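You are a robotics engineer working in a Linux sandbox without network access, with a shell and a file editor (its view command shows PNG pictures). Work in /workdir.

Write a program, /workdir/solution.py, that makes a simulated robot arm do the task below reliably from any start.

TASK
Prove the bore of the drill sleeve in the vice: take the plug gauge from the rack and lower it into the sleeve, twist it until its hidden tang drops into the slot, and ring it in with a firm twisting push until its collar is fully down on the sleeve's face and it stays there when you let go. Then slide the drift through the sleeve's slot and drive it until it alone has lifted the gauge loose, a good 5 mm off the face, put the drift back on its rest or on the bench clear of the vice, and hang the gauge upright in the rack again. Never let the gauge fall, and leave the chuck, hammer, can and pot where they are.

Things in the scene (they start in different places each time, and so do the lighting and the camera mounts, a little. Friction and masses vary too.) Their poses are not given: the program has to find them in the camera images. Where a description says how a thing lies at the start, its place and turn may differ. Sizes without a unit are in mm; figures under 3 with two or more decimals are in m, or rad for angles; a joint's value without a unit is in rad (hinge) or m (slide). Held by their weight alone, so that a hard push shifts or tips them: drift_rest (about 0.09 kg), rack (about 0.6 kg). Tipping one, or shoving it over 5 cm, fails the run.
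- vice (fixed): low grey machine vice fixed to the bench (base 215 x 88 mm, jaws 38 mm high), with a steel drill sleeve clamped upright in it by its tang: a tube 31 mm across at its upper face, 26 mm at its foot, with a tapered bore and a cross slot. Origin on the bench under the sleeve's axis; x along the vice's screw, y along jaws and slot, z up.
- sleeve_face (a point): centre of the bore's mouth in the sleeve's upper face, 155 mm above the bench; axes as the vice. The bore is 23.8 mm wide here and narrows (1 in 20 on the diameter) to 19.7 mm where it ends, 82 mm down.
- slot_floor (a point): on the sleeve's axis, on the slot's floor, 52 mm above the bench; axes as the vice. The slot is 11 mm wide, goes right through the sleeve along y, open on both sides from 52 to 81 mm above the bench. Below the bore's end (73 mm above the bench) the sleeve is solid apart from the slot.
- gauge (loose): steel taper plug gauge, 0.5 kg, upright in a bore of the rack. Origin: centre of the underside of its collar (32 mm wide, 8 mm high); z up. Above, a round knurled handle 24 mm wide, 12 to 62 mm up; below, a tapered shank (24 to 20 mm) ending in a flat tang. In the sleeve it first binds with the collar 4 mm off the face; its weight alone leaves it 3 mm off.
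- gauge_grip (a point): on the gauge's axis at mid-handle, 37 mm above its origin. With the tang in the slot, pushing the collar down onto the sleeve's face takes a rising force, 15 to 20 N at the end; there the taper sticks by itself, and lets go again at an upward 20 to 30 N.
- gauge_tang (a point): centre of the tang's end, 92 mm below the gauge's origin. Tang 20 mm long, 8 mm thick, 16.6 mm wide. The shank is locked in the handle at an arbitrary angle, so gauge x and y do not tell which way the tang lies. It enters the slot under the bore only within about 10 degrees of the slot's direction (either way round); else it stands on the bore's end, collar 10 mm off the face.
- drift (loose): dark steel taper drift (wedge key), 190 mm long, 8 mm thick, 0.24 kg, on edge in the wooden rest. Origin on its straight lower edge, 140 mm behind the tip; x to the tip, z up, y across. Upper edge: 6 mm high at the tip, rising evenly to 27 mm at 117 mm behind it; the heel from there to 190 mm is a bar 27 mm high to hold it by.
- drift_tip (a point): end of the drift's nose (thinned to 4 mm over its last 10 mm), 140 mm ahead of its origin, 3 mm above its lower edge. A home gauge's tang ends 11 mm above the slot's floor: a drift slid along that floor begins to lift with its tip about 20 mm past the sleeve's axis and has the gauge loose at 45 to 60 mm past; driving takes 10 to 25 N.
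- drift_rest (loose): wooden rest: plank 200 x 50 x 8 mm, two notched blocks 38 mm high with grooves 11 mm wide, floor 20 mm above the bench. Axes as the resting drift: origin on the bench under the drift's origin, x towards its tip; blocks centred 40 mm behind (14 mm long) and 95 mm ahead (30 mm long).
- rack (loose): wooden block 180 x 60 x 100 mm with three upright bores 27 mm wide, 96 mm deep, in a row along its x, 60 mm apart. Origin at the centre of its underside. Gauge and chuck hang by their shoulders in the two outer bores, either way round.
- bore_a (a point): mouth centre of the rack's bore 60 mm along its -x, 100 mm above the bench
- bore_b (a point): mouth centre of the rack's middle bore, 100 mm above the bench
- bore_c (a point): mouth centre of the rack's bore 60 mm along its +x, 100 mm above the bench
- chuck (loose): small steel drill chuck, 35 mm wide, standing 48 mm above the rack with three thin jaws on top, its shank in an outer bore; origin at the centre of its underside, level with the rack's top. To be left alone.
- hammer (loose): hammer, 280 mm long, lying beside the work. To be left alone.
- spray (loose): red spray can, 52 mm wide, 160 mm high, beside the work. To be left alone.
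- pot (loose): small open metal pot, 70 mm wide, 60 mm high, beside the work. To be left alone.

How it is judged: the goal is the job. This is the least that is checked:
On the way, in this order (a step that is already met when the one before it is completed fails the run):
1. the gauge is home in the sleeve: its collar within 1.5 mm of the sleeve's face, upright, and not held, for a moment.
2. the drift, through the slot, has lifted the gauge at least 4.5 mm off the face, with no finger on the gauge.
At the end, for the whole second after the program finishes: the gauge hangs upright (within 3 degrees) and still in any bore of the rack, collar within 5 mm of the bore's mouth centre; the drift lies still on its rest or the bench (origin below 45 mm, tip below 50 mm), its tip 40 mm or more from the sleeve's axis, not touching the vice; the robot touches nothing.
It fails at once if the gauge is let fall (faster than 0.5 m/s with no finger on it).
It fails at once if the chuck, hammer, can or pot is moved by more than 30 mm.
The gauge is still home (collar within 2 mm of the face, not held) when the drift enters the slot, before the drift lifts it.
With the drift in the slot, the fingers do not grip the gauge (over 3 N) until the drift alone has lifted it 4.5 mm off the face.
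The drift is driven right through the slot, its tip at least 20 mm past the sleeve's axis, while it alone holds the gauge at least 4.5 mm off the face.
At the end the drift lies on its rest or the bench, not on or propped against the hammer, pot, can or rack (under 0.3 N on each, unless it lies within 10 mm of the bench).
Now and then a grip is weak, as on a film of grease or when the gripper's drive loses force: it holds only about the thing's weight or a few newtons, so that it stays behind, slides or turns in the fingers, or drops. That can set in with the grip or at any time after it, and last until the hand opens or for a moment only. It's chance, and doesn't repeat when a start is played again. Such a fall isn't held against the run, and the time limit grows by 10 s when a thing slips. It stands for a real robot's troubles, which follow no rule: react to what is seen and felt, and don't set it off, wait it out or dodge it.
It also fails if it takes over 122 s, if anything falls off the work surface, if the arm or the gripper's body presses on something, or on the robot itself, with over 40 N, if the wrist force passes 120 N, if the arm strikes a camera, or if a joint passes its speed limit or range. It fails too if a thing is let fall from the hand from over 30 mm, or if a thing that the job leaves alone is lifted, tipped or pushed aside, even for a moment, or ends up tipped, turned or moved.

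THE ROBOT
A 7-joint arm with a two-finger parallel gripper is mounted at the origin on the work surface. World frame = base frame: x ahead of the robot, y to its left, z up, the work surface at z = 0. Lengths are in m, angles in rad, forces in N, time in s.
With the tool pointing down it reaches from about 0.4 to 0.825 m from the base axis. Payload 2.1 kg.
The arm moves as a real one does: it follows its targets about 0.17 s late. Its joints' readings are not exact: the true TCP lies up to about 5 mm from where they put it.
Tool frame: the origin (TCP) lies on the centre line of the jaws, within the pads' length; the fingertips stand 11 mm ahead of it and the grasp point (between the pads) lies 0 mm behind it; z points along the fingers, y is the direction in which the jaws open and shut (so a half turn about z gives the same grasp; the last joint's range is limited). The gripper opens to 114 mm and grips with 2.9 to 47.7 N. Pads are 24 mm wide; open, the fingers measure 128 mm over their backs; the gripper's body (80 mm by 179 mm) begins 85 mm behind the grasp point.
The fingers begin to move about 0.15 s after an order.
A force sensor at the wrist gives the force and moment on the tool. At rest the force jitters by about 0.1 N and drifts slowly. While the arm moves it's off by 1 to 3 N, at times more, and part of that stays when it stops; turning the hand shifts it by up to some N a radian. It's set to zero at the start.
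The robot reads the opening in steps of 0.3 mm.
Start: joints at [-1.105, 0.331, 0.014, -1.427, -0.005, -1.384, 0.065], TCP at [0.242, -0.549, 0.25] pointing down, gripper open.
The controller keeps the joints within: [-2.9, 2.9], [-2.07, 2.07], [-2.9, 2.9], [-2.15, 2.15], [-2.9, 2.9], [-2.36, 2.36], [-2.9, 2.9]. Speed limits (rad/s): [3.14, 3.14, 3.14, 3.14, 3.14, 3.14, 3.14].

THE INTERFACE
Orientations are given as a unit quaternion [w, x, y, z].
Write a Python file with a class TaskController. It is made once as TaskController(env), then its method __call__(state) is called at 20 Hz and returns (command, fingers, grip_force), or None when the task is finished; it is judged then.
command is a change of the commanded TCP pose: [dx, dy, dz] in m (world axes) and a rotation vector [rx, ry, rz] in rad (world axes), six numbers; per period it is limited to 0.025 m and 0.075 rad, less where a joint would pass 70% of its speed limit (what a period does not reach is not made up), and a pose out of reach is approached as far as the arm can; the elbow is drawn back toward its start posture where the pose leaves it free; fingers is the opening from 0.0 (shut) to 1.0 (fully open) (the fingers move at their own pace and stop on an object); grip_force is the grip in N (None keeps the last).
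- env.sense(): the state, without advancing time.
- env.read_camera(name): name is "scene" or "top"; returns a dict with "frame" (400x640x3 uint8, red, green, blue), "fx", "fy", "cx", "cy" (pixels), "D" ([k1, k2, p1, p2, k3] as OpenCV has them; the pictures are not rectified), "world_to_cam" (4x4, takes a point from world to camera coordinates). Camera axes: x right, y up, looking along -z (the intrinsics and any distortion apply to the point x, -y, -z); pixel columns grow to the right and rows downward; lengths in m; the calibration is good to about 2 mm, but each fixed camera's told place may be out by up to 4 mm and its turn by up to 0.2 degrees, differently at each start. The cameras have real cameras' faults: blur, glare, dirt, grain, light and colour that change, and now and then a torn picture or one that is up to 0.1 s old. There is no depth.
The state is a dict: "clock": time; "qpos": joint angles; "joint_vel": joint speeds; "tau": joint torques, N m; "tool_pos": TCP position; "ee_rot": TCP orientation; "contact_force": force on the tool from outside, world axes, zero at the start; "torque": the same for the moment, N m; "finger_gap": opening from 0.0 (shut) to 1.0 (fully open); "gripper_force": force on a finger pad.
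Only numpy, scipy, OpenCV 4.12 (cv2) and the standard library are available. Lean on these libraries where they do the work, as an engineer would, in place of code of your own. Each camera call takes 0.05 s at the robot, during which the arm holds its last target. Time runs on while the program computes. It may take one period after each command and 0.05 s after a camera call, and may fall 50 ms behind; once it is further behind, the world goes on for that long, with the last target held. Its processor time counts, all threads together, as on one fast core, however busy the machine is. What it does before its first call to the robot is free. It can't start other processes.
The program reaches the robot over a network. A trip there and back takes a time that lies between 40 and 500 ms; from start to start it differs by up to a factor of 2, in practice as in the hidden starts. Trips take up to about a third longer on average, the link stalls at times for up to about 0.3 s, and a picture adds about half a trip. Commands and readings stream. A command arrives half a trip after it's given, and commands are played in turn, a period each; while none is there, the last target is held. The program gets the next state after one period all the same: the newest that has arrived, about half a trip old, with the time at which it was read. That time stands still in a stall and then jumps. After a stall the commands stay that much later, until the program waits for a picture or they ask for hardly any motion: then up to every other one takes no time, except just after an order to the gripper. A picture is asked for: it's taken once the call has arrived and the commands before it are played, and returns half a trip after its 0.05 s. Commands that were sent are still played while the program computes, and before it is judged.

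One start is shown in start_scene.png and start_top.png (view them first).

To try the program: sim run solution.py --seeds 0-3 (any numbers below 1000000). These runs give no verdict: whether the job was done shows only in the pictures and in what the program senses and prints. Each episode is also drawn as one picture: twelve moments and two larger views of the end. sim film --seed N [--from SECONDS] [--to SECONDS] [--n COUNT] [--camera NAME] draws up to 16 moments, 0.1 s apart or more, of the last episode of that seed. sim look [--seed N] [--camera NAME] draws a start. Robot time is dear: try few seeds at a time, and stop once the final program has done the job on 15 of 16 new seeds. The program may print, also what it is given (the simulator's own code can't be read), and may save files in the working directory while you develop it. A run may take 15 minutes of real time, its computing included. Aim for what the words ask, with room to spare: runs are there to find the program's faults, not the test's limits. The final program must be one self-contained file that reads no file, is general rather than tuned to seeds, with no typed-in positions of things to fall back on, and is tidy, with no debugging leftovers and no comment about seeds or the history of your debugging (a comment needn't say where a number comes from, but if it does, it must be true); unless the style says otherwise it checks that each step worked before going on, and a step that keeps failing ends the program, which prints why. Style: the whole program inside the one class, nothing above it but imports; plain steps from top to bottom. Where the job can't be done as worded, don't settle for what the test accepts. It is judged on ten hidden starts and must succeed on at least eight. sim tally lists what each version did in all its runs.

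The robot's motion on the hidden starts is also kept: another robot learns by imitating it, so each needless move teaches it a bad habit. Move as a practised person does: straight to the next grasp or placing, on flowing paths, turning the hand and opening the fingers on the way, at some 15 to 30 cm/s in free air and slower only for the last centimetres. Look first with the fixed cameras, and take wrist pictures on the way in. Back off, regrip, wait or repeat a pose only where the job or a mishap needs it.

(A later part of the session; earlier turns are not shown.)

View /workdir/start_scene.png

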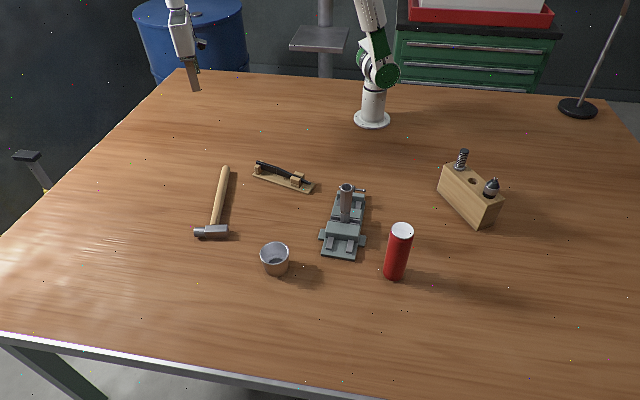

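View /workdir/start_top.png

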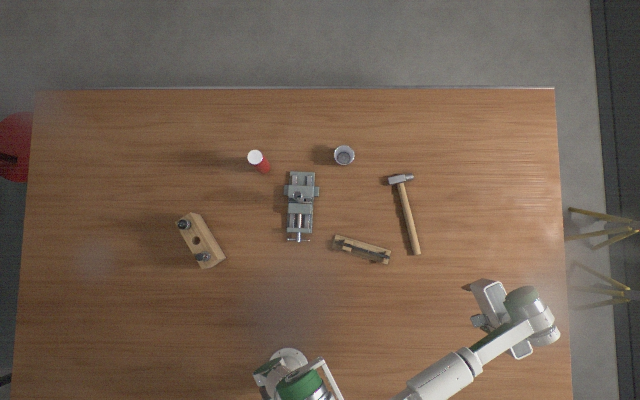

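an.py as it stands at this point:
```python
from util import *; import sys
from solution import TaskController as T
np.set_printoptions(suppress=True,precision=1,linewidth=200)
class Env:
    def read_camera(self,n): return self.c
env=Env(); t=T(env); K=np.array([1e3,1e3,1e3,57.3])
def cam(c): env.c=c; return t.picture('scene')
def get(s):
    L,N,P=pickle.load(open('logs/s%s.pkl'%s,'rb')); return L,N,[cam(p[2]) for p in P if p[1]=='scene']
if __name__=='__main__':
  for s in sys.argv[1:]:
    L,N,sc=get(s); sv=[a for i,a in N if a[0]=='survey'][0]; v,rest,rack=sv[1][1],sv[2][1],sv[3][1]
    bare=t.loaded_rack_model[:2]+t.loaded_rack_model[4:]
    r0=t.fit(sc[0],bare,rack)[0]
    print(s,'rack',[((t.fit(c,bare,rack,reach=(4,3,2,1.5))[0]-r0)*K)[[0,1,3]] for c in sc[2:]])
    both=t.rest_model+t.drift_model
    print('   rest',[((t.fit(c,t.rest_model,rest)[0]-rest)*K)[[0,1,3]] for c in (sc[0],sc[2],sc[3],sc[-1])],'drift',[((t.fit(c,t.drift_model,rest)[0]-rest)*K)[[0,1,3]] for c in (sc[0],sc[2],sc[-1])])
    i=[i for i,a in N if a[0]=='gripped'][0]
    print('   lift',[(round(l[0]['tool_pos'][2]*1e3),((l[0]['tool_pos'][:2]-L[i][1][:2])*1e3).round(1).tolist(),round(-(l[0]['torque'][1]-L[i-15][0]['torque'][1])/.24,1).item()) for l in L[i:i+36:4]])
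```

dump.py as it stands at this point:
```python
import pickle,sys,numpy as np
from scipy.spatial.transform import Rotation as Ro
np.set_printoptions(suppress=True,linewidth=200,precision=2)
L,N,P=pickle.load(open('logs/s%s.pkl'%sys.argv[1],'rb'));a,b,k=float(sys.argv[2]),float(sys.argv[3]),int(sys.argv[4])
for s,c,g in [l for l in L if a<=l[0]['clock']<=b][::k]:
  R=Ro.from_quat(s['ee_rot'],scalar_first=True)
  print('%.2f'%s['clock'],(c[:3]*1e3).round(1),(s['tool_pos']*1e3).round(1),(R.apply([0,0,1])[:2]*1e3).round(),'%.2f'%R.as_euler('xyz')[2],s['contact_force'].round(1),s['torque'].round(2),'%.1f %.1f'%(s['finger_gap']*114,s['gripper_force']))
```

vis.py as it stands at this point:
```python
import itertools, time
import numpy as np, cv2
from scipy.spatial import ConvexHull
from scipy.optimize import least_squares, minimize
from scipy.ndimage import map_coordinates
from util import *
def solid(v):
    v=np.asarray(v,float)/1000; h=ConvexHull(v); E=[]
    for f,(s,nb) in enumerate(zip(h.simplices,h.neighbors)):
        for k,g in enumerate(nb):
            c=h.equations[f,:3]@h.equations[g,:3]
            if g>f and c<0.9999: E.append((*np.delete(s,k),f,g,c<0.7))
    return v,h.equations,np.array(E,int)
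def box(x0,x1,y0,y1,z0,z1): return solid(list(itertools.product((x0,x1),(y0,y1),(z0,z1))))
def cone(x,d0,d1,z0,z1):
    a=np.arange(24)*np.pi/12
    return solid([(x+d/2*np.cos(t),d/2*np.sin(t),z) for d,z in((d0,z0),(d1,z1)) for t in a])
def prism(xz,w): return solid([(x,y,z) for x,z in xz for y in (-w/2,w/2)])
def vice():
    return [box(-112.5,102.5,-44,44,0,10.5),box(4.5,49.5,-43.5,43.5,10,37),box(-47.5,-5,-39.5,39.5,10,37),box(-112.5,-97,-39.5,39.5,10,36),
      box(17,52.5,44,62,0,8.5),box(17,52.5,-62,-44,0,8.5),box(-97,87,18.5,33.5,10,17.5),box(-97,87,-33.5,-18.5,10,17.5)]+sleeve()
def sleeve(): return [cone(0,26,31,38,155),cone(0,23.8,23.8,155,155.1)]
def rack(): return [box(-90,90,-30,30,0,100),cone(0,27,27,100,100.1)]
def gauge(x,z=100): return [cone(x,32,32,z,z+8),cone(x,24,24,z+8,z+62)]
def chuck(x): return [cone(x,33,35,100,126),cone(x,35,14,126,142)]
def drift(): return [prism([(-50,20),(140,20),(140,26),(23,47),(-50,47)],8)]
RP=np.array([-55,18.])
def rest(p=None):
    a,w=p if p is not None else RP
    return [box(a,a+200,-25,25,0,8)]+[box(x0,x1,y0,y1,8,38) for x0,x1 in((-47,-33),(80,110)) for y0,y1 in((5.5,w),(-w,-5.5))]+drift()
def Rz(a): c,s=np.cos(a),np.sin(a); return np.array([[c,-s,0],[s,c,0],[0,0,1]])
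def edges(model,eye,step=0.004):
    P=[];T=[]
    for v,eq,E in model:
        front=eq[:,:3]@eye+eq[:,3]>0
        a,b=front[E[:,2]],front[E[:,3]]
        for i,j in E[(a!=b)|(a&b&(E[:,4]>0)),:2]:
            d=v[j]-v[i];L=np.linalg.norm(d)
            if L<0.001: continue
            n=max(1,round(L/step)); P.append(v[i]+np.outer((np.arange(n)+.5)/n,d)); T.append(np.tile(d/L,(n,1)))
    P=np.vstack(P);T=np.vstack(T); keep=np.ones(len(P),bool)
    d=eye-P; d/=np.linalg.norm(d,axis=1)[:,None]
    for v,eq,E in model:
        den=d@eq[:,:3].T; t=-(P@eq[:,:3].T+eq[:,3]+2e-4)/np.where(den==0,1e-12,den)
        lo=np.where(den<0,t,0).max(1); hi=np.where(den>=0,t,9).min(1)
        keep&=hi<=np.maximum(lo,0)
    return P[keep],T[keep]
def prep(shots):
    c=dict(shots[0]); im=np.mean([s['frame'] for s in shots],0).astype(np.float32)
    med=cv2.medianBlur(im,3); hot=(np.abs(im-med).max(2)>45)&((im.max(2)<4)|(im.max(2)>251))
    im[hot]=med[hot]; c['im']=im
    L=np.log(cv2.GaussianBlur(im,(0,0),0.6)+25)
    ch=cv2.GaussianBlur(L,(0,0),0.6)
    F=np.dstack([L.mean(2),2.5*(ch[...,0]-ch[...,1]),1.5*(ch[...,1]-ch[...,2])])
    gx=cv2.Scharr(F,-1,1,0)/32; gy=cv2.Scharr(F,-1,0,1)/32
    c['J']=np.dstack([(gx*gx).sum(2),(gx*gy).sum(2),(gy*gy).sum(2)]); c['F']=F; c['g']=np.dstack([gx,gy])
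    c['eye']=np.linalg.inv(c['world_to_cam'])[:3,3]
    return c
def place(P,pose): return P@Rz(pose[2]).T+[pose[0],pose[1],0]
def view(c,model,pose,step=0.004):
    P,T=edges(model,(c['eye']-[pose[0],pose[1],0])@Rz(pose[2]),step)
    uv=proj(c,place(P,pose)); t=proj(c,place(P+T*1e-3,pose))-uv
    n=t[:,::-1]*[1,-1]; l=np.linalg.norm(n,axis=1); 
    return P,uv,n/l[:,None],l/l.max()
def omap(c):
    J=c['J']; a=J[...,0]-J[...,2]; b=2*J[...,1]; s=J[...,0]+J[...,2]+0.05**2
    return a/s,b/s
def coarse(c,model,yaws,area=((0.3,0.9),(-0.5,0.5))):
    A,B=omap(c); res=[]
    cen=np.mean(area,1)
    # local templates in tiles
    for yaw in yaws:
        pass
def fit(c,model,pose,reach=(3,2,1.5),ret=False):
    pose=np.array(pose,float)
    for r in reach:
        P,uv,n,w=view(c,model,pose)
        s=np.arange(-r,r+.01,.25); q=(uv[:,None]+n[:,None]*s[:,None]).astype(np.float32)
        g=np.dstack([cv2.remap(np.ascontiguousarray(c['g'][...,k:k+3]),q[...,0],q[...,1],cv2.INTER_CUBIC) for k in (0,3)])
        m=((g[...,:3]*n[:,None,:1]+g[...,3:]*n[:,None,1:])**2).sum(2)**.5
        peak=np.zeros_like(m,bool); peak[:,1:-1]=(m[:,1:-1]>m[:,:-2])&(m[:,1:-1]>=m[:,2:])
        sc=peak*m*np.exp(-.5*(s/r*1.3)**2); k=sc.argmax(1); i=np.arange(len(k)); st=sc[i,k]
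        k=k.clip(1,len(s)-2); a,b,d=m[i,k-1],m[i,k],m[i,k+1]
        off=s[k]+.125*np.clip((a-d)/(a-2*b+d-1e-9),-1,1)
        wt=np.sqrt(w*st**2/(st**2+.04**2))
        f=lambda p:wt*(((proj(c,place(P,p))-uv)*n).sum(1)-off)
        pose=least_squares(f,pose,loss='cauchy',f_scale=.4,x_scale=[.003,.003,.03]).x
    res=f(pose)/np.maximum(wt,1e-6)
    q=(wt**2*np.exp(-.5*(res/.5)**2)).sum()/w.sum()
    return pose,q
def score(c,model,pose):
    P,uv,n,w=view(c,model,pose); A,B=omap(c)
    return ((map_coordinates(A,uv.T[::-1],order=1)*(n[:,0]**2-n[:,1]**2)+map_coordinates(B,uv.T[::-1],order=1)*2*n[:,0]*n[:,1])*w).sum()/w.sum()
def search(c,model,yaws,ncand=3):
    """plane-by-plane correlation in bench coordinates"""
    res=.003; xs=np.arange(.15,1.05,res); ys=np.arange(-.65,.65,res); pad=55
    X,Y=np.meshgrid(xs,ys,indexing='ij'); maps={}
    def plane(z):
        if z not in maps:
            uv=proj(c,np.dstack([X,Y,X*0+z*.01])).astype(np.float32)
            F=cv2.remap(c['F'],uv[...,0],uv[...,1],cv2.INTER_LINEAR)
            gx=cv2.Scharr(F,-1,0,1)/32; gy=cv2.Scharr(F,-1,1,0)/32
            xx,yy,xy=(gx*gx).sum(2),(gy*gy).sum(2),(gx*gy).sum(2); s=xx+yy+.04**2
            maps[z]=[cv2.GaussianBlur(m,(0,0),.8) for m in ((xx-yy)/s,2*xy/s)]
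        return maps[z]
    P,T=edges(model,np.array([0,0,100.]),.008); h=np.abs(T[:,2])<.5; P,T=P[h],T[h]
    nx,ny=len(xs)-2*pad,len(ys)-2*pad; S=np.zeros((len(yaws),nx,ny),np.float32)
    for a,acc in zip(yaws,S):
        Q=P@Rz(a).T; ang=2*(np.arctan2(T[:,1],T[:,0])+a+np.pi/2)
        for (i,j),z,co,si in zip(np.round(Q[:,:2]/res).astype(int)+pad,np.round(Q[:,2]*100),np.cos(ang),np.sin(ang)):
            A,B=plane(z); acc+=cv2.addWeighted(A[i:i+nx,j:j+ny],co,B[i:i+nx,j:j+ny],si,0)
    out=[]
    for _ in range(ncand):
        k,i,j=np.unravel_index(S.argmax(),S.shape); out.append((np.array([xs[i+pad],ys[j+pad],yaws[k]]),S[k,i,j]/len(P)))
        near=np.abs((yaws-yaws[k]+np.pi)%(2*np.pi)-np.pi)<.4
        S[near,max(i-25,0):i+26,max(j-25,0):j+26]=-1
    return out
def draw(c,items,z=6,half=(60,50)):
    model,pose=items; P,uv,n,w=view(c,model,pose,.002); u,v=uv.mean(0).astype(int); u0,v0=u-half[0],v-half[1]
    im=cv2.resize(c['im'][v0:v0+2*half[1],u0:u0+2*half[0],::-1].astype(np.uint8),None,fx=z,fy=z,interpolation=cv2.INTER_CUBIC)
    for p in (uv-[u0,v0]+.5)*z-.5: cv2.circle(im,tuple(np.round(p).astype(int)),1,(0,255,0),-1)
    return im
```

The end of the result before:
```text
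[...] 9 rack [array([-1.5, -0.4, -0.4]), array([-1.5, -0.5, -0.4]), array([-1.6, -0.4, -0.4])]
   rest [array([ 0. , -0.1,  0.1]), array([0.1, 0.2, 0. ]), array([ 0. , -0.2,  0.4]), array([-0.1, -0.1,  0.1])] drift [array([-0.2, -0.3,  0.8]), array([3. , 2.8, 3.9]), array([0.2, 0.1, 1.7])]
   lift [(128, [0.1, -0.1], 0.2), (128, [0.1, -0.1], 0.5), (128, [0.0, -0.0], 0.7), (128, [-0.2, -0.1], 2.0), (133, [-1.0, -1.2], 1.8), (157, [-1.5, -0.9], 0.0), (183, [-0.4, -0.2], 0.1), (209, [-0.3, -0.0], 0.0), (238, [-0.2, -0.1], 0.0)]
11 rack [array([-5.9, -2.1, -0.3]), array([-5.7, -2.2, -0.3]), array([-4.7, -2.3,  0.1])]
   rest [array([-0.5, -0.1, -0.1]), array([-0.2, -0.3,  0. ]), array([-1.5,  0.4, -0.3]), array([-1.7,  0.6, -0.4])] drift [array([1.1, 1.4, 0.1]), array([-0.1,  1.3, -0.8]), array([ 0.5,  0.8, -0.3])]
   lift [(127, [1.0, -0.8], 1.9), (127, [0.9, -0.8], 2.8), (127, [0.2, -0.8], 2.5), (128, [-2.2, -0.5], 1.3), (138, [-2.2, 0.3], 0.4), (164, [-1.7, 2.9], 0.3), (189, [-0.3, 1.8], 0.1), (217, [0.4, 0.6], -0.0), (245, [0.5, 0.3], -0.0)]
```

```bash
cd /workdir; cat > b1.py <<'E'
from vis import *
from scipy.spatial.transform import Rotation as Ro
L,P=pickle.load(open('e1.pkl','rb'))
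def body(p):
    x0,x1,w,z0,z1,r=p
    return [solid([(x,y*sg,z) for z in(z0,z1) for sg in(1,-1) for x,y in((x0,w-r),(x0+r,w),(x1-r,w),(x1,w-r))])]
m=body([-30,30,89.5,85,195,5])
out=[]
for k in (0,1,2,4):
    pics,s=P[k]; yaw=Ro.from_quat(s['ee_rot'],scalar_first=True).as_euler('xyz')[2]; col=[]
    for n in('top','scene'):
        c=prep([pics[n]]); mm=[(v+[0,0,s['tool_pos'][2]],eq-np.c_[np.zeros((len(eq),3)),eq[:,2]*s['tool_pos'][2]],E) for v,eq,E in m]
        col.append(draw(c,(mm,np.r_[s['tool_pos'][:2],yaw]),5,(48,66 )))
    out.append(np.vstack(col))
cv2.imwrite('/tmp/a.png',np.hstack(out))
E
python3 b1.py
```

View /tmp/a.png

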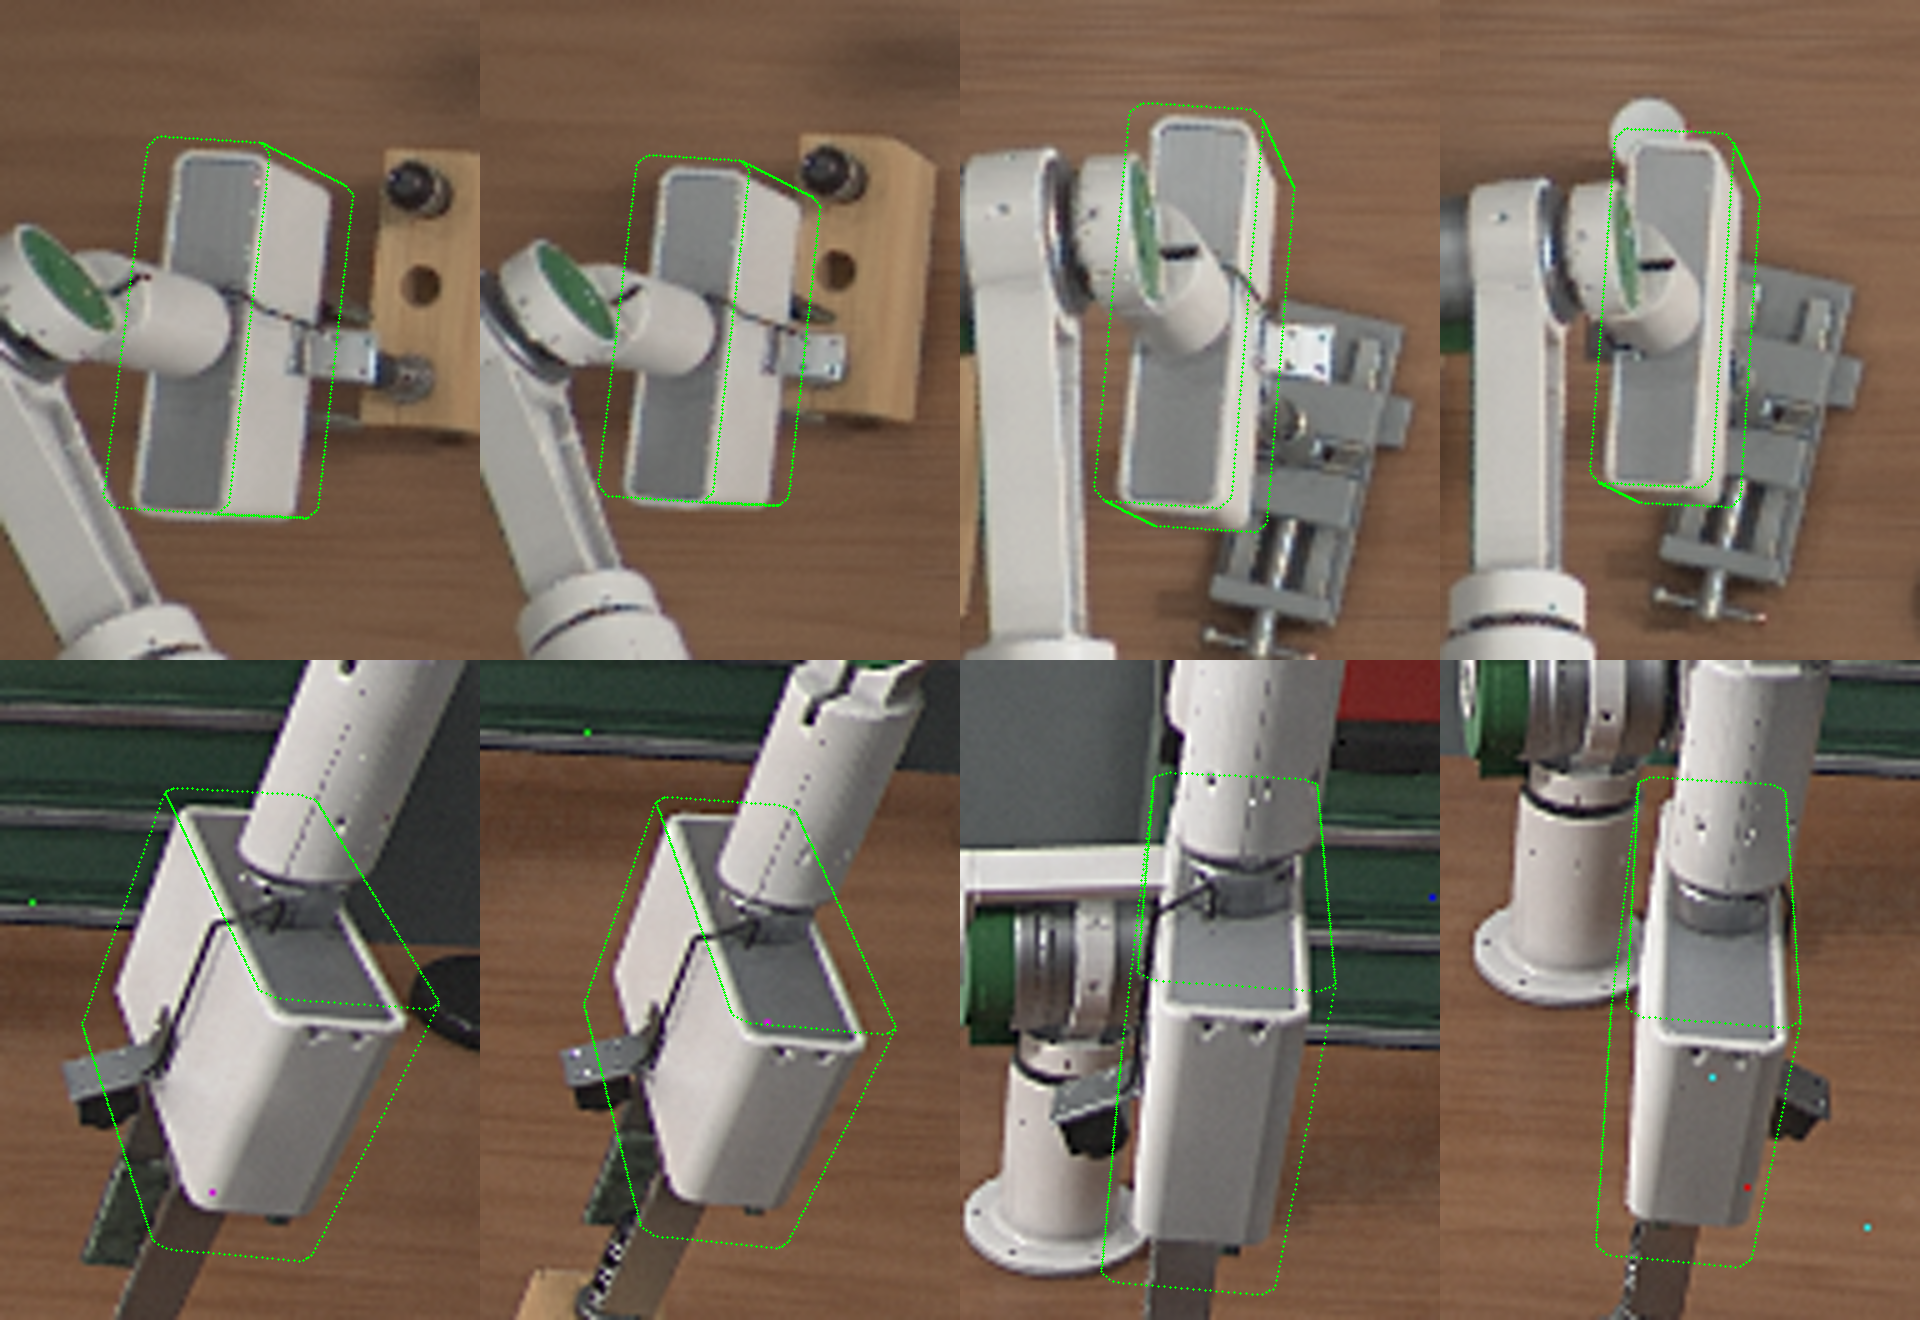

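```bash
cd /workdir; cat > b2.py <<'E'
from an import *
import vis
from vis import solid
from scipy.spatial.transform import Rotation as Ro
from scipy.optimize import minimize
def body(p,z1=186):
    hx,w,h,r,rim=p
    def rr(hx,w,r,zs): return solid([(sx*(hx-r+r*np.cos(a)),sy*(w-r+r*np.sin(a)),z) for z in zs for sx in(1,-1) for sy in(1,-1) for a in np.linspace(0,np.pi/2,4)])
    return [rr(hx,w,r,(z1-h,z1)),rr(hx-rim,w-rim,max(r-rim,1),(z1,z1+.1)),solid([(22*np.cos(a),22*np.sin(a),z) for z in(z1,z1+120) for a in np.arange(20)*np.pi/10])]
L,P=pickle.load(open('e1.pkl','rb')); I=[]
def pose(s): return np.r_[s['tool_pos'],Ro.from_quat(s['ee_rot'],scalar_first=True).as_euler('xyz')[2]]
for k in (0,1,2,4):
    for n in('top','scene'): I.append((cam(P[k][0][n]),pose(P[k][1])))
D=load()
for d in D[:6]: I.append((cam(d['top'][0]),pose(d['state'])))
for s in (7,1,17,4,8,9,11):
    L,N,sc=get(s); a=[a for i,a in N if a[0]=='hoverpic'][0]; I.append((sc[1],np.r_[a[1],a[2][3]]))
p=np.array([24,88,86,8,4.])
poses=[t.fit(c,body(p),q,reach=(5,3,2,1.5))[0] for c,q in I]
def cost(p): 
    m=body(p); return -np.mean([t.fit(c,m,q,reach=(1.5,))[1] for (c,_),q in zip(I,poses)])
for it in range(2):
  for k,st in enumerate((1,1,2,2,.6)):
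    xs=p[k]+st*np.arange(-2,3); cs=[cost(np.r_[p[:k],x,p[k+1:]]) for x in xs]; p[k]=xs[np.argmin(cs)]; print(k,xs,np.round(cs,3).tolist())
    poses=[t.fit(c,body(p),q,reach=(2,1.5))[0] for (c,_),q in zip(I,poses)]
print(p)
for (c,q),r in zip(I,poses): print((r-q)*K, round(t.fit(c,body(p),r,reach=(1.5,))[1],2))
out=[]
for (c,_),q in list(zip(I,poses))[:10]+list(zip(I,poses))[-2:]:
    c=dict(c,im=c['frame']); mm=[(v+[0,0,q[2]],eq-np.c_[np.zeros((len(eq),3)),eq[:,2]*q[2]],E) for v,eq,E in body(p)]
    im=vis.draw(c,(mm,q[[0,1,3]]),4,(40,62)); o=np.zeros((496,320,3),np.uint8); o[:im.shape[0],:im.shape[1]]=im; out.append(o)
cv2.imwrite('/tmp/a.png',np.vstack([np.hstack(out[:6]),np.hstack(out[6:])]))
E
sed -i 's/u0,v0=u-half\[0\],v-half\[1\]/u0,v0=max(0,u-half[0]),max(0,v-half[1])/' vis.py; python3 b2.py
```

View /tmp/a.png

```text
0 [22. 23. 24. 25. 26.] [-0.376, -0.423, -0.415, -0.379, -0.356]
1 [86. 87. 88. 89. 90.] [-0.404, -0.418, -0.431, -0.438, -0.429]
2 [82. 84. 86. 88. 90.] [-0.463, -0.454, -0.441, -0.436, -0.43]
3 [ 4.  6.  8. 10. 12.] [-0.451, -0.458, -0.464, -0.455, -0.436]
4 [2.8 3.4 4.  4.6 5.2] [-0.43, -0.45, -0.464, -0.457, -0.436]
0 [21. 22. 23. 24. 25.] [-0.359, -0.413, -0.464, -0.446, -0.388]
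1 [87. 88. 89. 90. 91.] [-0.43, -0.449, -0.464, -0.462, -0.444]
2 [78. 80. 82. 84. 86.] [-0.437, -0.45, -0.464, -0.452, -0.439]
3 [ 4.  6.  8. 10. 12.] [-0.451, -0.458, -0.465, -0.454, -0.437]
4 [2.8 3.4 4.  4.6 5.2] [-0.43, -0.45, -0.465, -0.457, -0.434]
[23. 89. 82.  8.  4.]
[-3.4 -3.1  0.  -0.2] 0.56
[-1.3  0.9  0.  -0.2] 0.51
[-3.5 -3.   0.  -0.1] 0.56
[-2.1  0.6  0.  -0.3] 0.54
[-2.  -2.1  0.  -0.2] 0.52
[0.6 1.1 0.  0.1] 0.44
[-2.2  0.4  0.  -0.3] 0.56
[ 0.1  3.1  0.  -0. ] 0.54
[ 0.3 -0.1  0.   1.5] 0.37
[ 0.9  3.4  0.  -0.2] 0.34
[2.3 0.2 0.  1.4] 0.37
[ 1.6 -3.5  0.   1.5] 0.28
[0.8 1.4 0.  0.1] 0.41
[1.4 0.8 0.  0.1] 0.21
[ 4.  -0.6  0.  -0.1] 0.44
[ 9.  -0.4  0.  -0.1] 0.46
[11.2  2.2  0.   0.2] 0.51
[-8.4  0.8  0.  -0.4] 0.5
[ 7.8 -0.4  0.  -0. ] 0.54
[ 1.5 -1.9  0.   0.8] 0.54
[ 6.6 -2.5  0.  -0.3] 0.56
```

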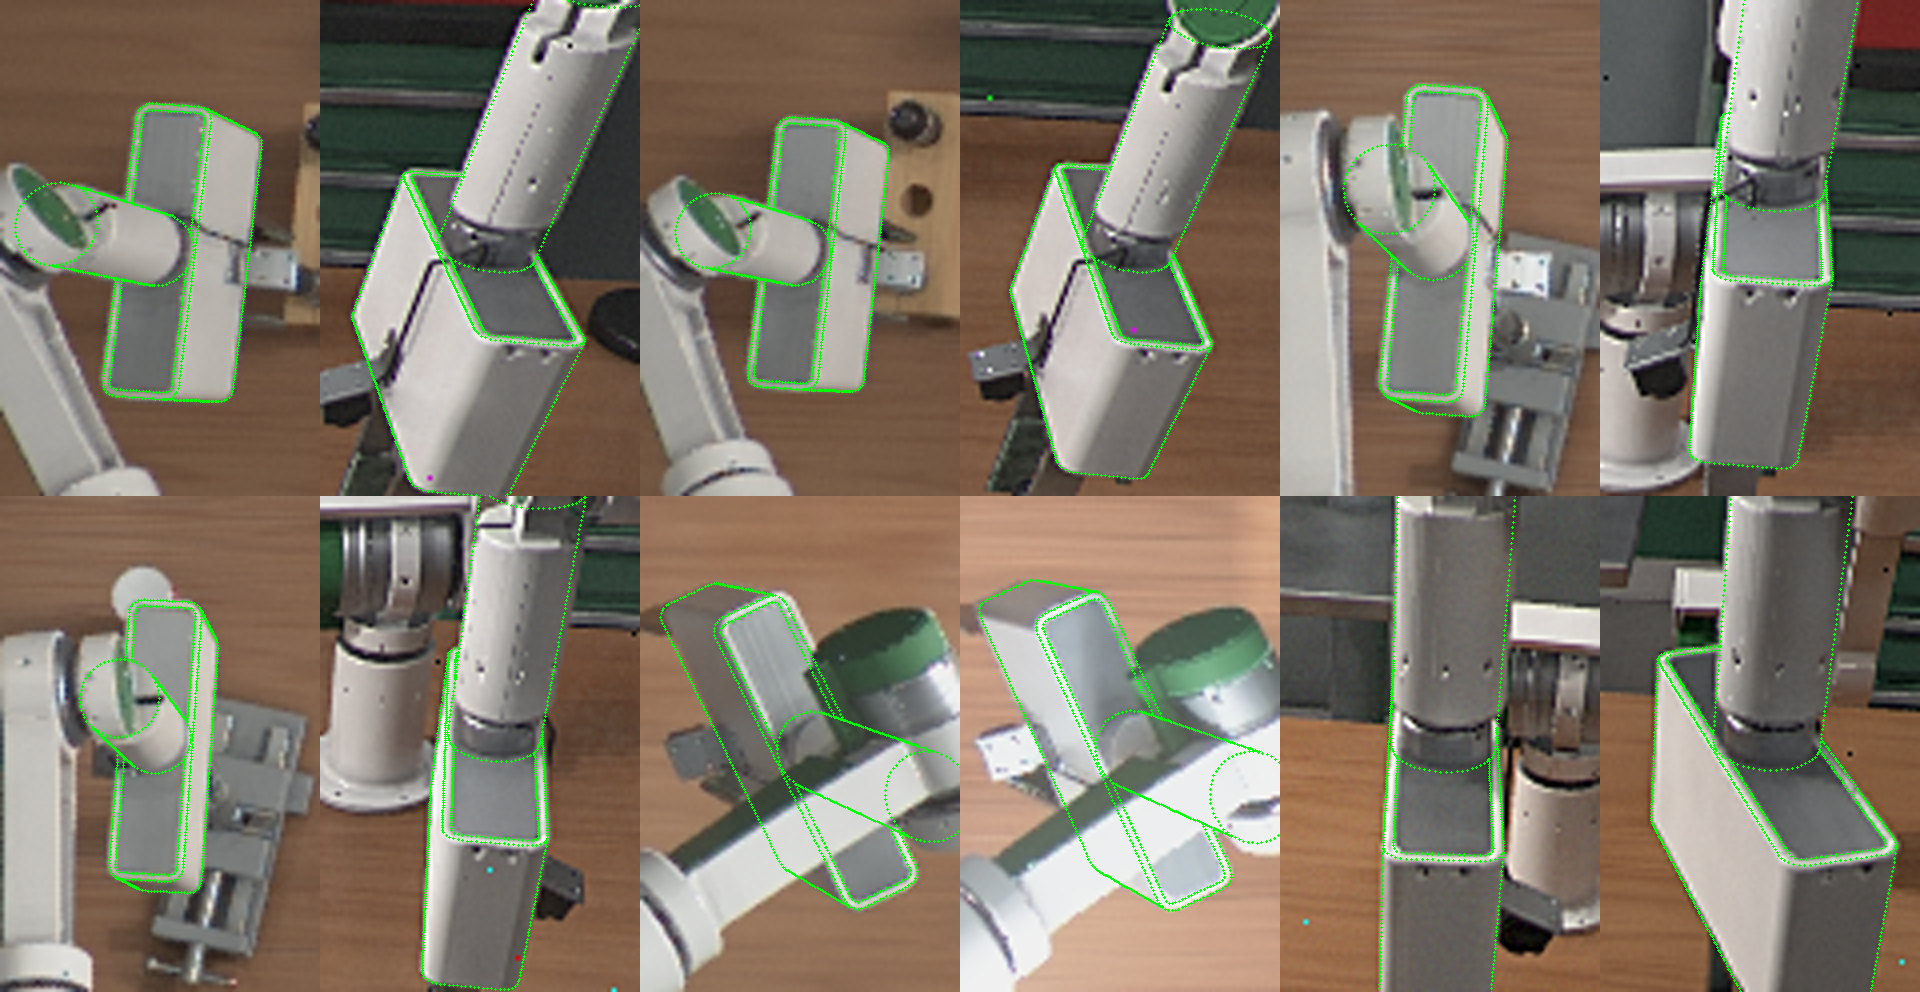

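```bash
cd /workdir; cat > a2.py <<'E'
import pickle,numpy as np
np.set_printoptions(suppress=True,precision=3,linewidth=200)
L,N,P=pickle.load(open('logs/s4.pkl','rb'))
S=[l[0] for l in L if 49.2<l[0]['clock']<55]; F=np.array([s['contact_force'] for s in S]);M=np.array([s['torque'] for s in S])
b=[l[0] for l in L if 47.6<l[0]['clock']<48.4]; F-=np.mean([s['contact_force'] for s in b],0);M-=np.mean([s['torque'] for s in b],0)
print('x',np.linalg.lstsq(np.c_[M[:,1],F[:,2]],F[:,0])[0],'y',np.linalg.lstsq(np.c_[M[:,0],F[:,2]],F[:,1])[0])
for s in (7,1,17,4,8,9,11):
    L,N,P=pickle.load(open('logs/s%d.pkl'%s,'rb')); n={a[0]:(i,a) for i,a in N}
    y=n['lane'][1][1];h=np.array([np.cos(y),np.sin(y)]);i0,i1=n['entry'][0],n['driven'][0]
    F=np.array([l[0]['contact_force'] for l in L[i0:i1]]);F-=F[5:15].mean(0)
    print(s,'thrust',(-F[30::3,:2]@h).round(1).tolist(),'fz',F[-1,2].round(1))
    i=n['driftgrip'][0]; print('   lift',[(round(l[0]['tool_pos'][2]*1e3),((l[0]['tool_pos'][:2]-L[i][1][:2])*1e3).round(1).tolist()) for l in L[i:i+28:3]])
    g=np.array([l[0]['gripper_force'] for l in L]); print('   dips',[(round(L[k][0]['clock'],1),round(g[k])) for k in range(2,len(g)-2) if 3<g[k]<40 ])
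E
python3 a2.py
```

```text
x [-3.184 -0.013] y [3.207 0.   ]
7 thrust [-0.3, -0.1, -0.3, -0.1, -0.8, -0.0, 2.1, 2.5, 5.9, 5.4, 5.0, 4.4, 3.8, 4.8, 4.2] fz 3.7
   lift [(36, [-1.2, 0.3]), (36, [-0.4, -0.1]), (36, [-0.2, -0.1]), (37, [-0.3, -0.1]), (39, [-1.1, 0.2]), (49, [-0.7, 0.0]), (66, [-0.3, -0.1]), (85, [1.3, 0.9]), (99, [8.6, 8.1]), (105, [22.9, 22.9])]
   dips [(36.1, 11), (48.6, 22)]
1 thrust [0.3, 0.2, 0.4, 0.4, 1.9, 3.0, 6.2, 3.4, 3.4, 3.5, 3.5, 3.4] fz -0.5
   lift [(36, [-1.5, 0.5]), (36, [-0.3, -0.1]), (36, [-0.3, -0.1]), (37, [-0.3, -0.1]), (38, [-0.7, 0.1]), (46, [-0.9, 0.2]), (60, [-0.4, -0.0]), (81, [0.8, -0.4]), (98, [6.9, 1.1]), (109, [27.6, 4.7])]
   dips []
17 thrust [0.0, -0.4, -0.2, 0.3, 0.8, 2.3, 5.2, 7.4, 5.6, 5.0, 4.1, 3.9, 3.9] fz 1.4
   lift [(36, [-0.8, 0.1]), (36, [-0.8, 0.1]), (36, [-0.9, 0.1]), (36, [-0.8, 0.1]), (37, [-0.0, -0.0]), (41, [-0.9, 0.4]), (55, [-0.4, 0.1]), (72, [0.1, 0.1]), (91, [3.8, 0.3]), (106, [17.4, 2.5])]
   dips [(52.5, 6)]
4 thrust [-0.0, -0.2, 0.3, 0.1, 0.6, 0.5, 1.1, 3.8, 3.6, 2.1, 2.0, 1.8, 2.0, 2.6, 2.5, 2.1] fz -5.3
   lift [(36, [-0.2, -0.2]), (36, [-0.3, -0.1]), (36, [-0.3, -0.2]), (36, [-0.3, -0.2]), (36, [-0.8, 0.0]), (42, [-3.7, 0.9]), (58, [-2.2, 0.3]), (78, [-1.5, 0.2]), (97, [-5.4, 1.4]), (105, [-23.5, 7.7])]
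   dips [(22.0, 23)]
8 thrust [0.1, -0.2, 0.1, 0.3, 0.4, 0.6, 0.5, 2.8, 4.3, 2.5, 2.1, 2.0, 2.7, 2.3, 1.8, 1.7] fz -5.8
   lift [(36, [-0.4, -0.1]), (36, [-0.4, -0.1]), (36, [-0.4, -0.1]), (36, [-0.4, -0.1]), (37, [-1.2, 0.3]), (43, [-3.1, 1.0]), (58, [-1.7, 0.3]), (77, [-1.0, 0.3]), (95, [-4.0, 3.1]), (102, [-14.5, 12.1])]
   dips [(40.6, 19), (48.9, 22)]
9 thrust [-0.2, 0.2, 0.8, 1.1, 2.6, 3.7, 6.3, 4.1, 4.5, 3.4, 3.4, 3.0] fz -2.0
   lift [(36, [-1.1, 0.4]), (36, [-0.2, -0.1]), (36, [-0.0, -0.2]), (37, [-0.1, -0.2]), (37, [-0.5, 0.0]), (43, [-1.2, 0.5]), (58, [-0.5, 0.0]), (79, [0.3, -0.1]), (97, [5.0, 4.0]), (108, [17.0, 17.1])]
   dips [(35.2, 11)]
11 thrust [-0.2, -0.4, -0.5, 0.3, -0.2, -0.1, 1.3, 1.8, 5.8, 5.0, 4.5, 4.2, 3.9, 4.2, 3.8] fz 4.5
   lift [(36, [-0.4, 0.1]), (36, [-0.5, 0.1]), (36, [-0.4, 0.1]), (36, [-0.9, 0.3]), (37, [-2.1, 1.4]), (48, [-1.5, 0.8]), (65, [-0.6, 0.2]), (84, [0.7, 0.8]), (98, [6.2, 5.8]), (104, [21.6, 21.9])]
   dips []
```

```bash
cd /workdir; python3 dump.py 4 31.2 32.6 1; python3 dump.py 7 29.3 30.4 1
```

```text
31.23 [441.3 -44.2  69.1] [437.  -57.2  70.6] [-1. -0.] 1.27 [ 3.4  0.2 -2.7] [-0.11 -0.08  0.02] 7.9 45.0
31.28 [441.8 -42.8  69. ] [437.2 -55.8  70.4] [-1. -0.] 1.27 [ 3.5  0.3 -2.8] [-0.11 -0.06  0.04] 7.9 45.0
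31.33 [442.2 -41.4  69. ] [437.4 -54.4  70.2] [-2.  0.] 1.27 [ 3.3  0.4 -2.6] [-0.11 -0.07  0.04] 7.9 45.0
31.38 [442.6 -40.   69. ] [437.4 -53.   70. ] [-3.  0.] 1.27 [ 3.   0.3 -3. ] [-0.12 -0.07  0.04] 7.9 45.0
31.43 [443.1 -38.5  69. ] [437.5 -51.5  69.7] [-4.  0.] 1.27 [ 3.1  0.6 -3.1] [-0.11 -0.07  0.03] 7.9 45.0
31.48 [443.5 -37.1  69. ] [437.7 -50.1  69.5] [-5.  0.] 1.27 [ 3.   0.5 -3.1] [-0.15 -0.06  0.01] 7.9 45.0
31.53 [443.9 -35.6  69. ] [438.3 -48.8  69.3] [-4.  0.] 1.27 [ 3.3  0.2 -2.8] [-0.16 -0.05  0.04] 7.9 45.0
31.58 [444.4 -34.2  69. ] [438.8 -47.3  69.1] [-4.  0.] 1.27 [ 3.1  0.  -3.4] [-0.18 -0.08  0.04] 7.9 45.0
31.63 [444.8 -32.8  69. ] [439.3 -45.9  68.8] [-4.  0.] 1.27 [ 2.9  0.5 -3.1] [-0.18 -0.02  0.05] 7.9 45.0
31.68 [445.2 -31.3  69. ] [439.9 -44.6  68.6] [-3. -0.] 1.27 [ 3.2  0.4 -3.4] [-0.23 -0.02  0.04] 7.9 45.0
31.73 [445.7 -29.9  69. ] [440.4 -43.3  68.4] [-3. -0.] 1.27 [ 2.8  0.3 -4.1] [-0.29 -0.02  0.05] 7.9 45.0
31.78 [446.1 -28.5  69. ] [440.8 -41.9  68.3] [-3. -1.] 1.27 [ 2.9  0.1 -4.6] [-0.37  0.02  0.04] 7.9 45.0
31.83 [446.5 -27.   69. ] [441.2 -40.7  68.2] [-3. -1.] 1.27 [ 3.   0.  -4.6] [-0.43  0.03  0.05] 7.9 45.0
31.88 [447.  -25.6  69. ] [441.7 -40.1  68.2] [-3. -3.] 1.28 [ 2.7 -0.4 -4.2] [-0.39  0.07  0.04] 7.9 45.0
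31.93 [447.4 -24.2  69. ] [442.6 -40.1  68.6] [-2. -7.] 1.28 [ 2.9 -1.9 -3.7] [-0.66  0.06  0.04] 7.9 45.0
31.98 [447.8 -22.7  69. ] [442.5 -39.9  68.6] [-2. -6.] 1.28 [ 2.2 -1.  -4.3] [-0.52  0.19  0.11] 7.9 45.0
32.03 [448.3 -21.3  69. ] [442.2 -39.7  68.4] [-3. -6.] 1.28 [ 1.2 -2.7 -3.2] [-0.7   0.32  0.13] 7.9 45.0
32.08 [448.7 -19.9  69. ] [442.7 -38.6  68.5] [-3. -7.] 1.28 [ 0.9 -4.2 -3.8] [-1.02  0.38  0.11] 7.9 45.0
32.13 [449.2 -18.4  69. ] [443.1 -37.2  68.4] [-3. -6.] 1.27 [ 1.1 -4.  -4.7] [-1.06  0.33  0.1 ] 7.9 45.0
32.18 [449.6 -17.   69. ] [444.  -34.6  68.4] [-2. -5.] 1.27 [ 2.2 -2.8 -5.2] [-1.    0.23  0.05] 7.9 45.0
32.23 [450.  -15.6  69. ] [444.8 -31.7  68.3] [-2. -3.] 1.27 [ 2.4 -2.7 -6. ] [-0.93  0.19  0.03] 7.9 45.0
32.28 [450.5 -14.1  69. ] [445.5 -29.1  68.2] [-1. -2.] 1.27 [ 2.6 -2.1 -6.4] [-0.88  0.17  0.04] 7.9 45.0
32.33 [450.9 -12.7  69. ] [446.1 -26.7  68.1] [-1. -1.] 1.27 [ 3.  -1.5 -6.6] [-0.86  0.18  0.04] 7.9 45.0
32.38 [451.3 -11.2  69. ] [446.7 -24.7  68.1] [-1. -1.] 1.27 [ 2.4 -1.7 -6.9] [-0.87  0.18  0.04] 7.9 45.0
32.43 [451.8  -9.8  69. ] [447.2 -22.9  68.1] [-1. -0.] 1.27 [ 2.5 -1.5 -7.1] [-0.86  0.18  0.04] 7.9 45.0
32.48 [452.2  -8.4  69. ] [447.8 -21.2  68.1] [-1. -0.] 1.27 [ 2.6 -1.3 -7.6] [-0.86  0.15  0.04] 7.9 45.0
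32.53 [452.6  -6.9  69. ] [448.3 -19.7  68.1] [-1. -0.] 1.27 [ 2.1 -1.4 -7.7] [-0.88  0.17  0.04] 7.9 45.0
32.58 [453.1  -5.5  69. ] [448.8 -18.2  68.1] [-0.  0.] 1.27 [ 2.7 -1.3 -7.8] [-0.87  0.17  0.05] 7.9 45.0
29.32 [549.6 -73.3  69. ] [547.3 -85.9  70.6] [ 2. -0.] 1.38 [-2.4 -0.7 -2. ] [-0.05  0.06  0.04] 7.9 45.0
29.37 [549.9 -71.9  69. ] [547.5 -84.3  70.2] [ 1. -0.] 1.38 [-2.2 -0.8 -2.2] [-0.03  0.06  0.03] 7.9 45.0
29.42 [550.2 -70.4  69. ] [547.7 -82.7  69.8] [ 1. -0.] 1.38 [-2.2 -0.4 -2.4] [-0.05  0.05  0.04] 7.9 45.0
29.46 [550.5 -68.9  69. ] [548.  -81.4  69.5] [ 1. -0.] 1.38 [-2.2  0.  -2. ] [-0.03  0.05  0.05] 7.9 45.0
29.52 [550.8 -67.4  69. ] [548.3 -79.6  69.2] [ 1. -0.] 1.38 [-2.  -0.3 -2. ] [-0.03  0.07  0.03] 7.9 45.0
29.57 [551.1 -66.   69. ] [548.6 -78.1  69. ] [0. 0.] 1.38 [-2.5 -0.8 -2.2] [-0.01  0.07  0.04] 7.9 45.0
29.62 [551.4 -64.5  69. ] [548.8 -76.6  68.8] [0. 0.] 1.38 [-2.6 -0.7 -1.3] [0.02 0.06 0.04] 7.9 45.0
29.67 [551.6 -63.   69. ] [549.  -75.2  68.7] [ 0. -0.] 1.38 [-2.9 -1.3 -1.6] [0.01 0.05 0.04] 7.9 45.0
29.72 [551.9 -61.6  69. ] [549.1 -74.3  68.7] [-0. -1.] 1.38 [-2.8 -2.  -1. ] [-0.12  0.06  0.02] 7.9 45.0
29.77 [552.2 -60.1  69. ] [549.1 -73.8  68.7] [-1. -3.] 1.38 [-3.  -2.8 -0.1] [-0.16  0.06  0.02] 7.9 45.0
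29.82 [552.5 -58.6  69. ] [549.2 -73.8  68.9] [-1. -5.] 1.38 [-2.8 -2.8  0.7] [-0.09  0.05  0.03] 7.9 45.0
29.87 [552.8 -57.1  69. ] [549.  -73.8  69. ] [-1. -6.] 1.38 [-3.  -2.8  0.5] [-0.06  0.06  0.05] 7.9 45.0
29.92 [553.1 -55.7  69. ] [548.7 -73.7  68.9] [-2. -6.] 1.37 [-2.7 -3.3  1. ] [-0.01  0.04  0.04] 7.9 45.0
29.97 [553.4 -54.2  69. ] [548.7 -72.9  69. ] [-3. -9.] 1.37 [-2.6 -4.4  2.4] [-0.29  0.04  0.03] 7.9 45.0
30.02 [553.7 -52.7  69. ] [548.5 -72.1  69. ] [-4. -9.] 1.37 [-3.1 -6.3  2.6] [-0.56  0.06 -0.03] 7.9 45.0
30.07 [553.9 -51.2  69. ] [548.5 -71.2  69.1] [-5. -9.] 1.37 [-2.9 -6.7  2.4] [-0.68  0.06 -0.01] 7.9 45.0
30.12 [554.2 -49.8  69. ] [548.4 -69.8  69.1] [-6. -9.] 1.37 [-3.2 -6.3  2.4] [-0.6   0.08 -0.02] 7.9 45.0
30.17 [554.5 -48.3  69. ] [548.6 -68.3  69. ] [-6. -9.] 1.37 [-3.  -6.8  2.8] [-0.59  0.05 -0.01] 7.9 45.0
30.22 [554.8 -46.8  69. ] [548.9 -66.6  69.1] [-6. -9.] 1.37 [-3.  -6.2  2.3] [-0.56  0.06 -0.02] 7.9 45.0
30.27 [555.1 -45.4  69. ] [549.3 -64.9  69. ] [-6. -8.] 1.37 [-3.  -6.1  2.6] [-0.52  0.05 -0.01] 7.9 45.0
30.31 [555.4 -43.9  69. ] [549.6 -63.4  69. ] [-6. -8.] 1.37 [-3.  -5.8  2.7] [-0.49  0.05 -0.  ] 7.9 45.0
30.37 [555.7 -42.4  69. ] [550.1 -61.2  68.9] [-5. -8.] 1.37 [-2.7 -5.8  1.9] [-0.46  0.03 -0.  ] 7.9 45.0
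```

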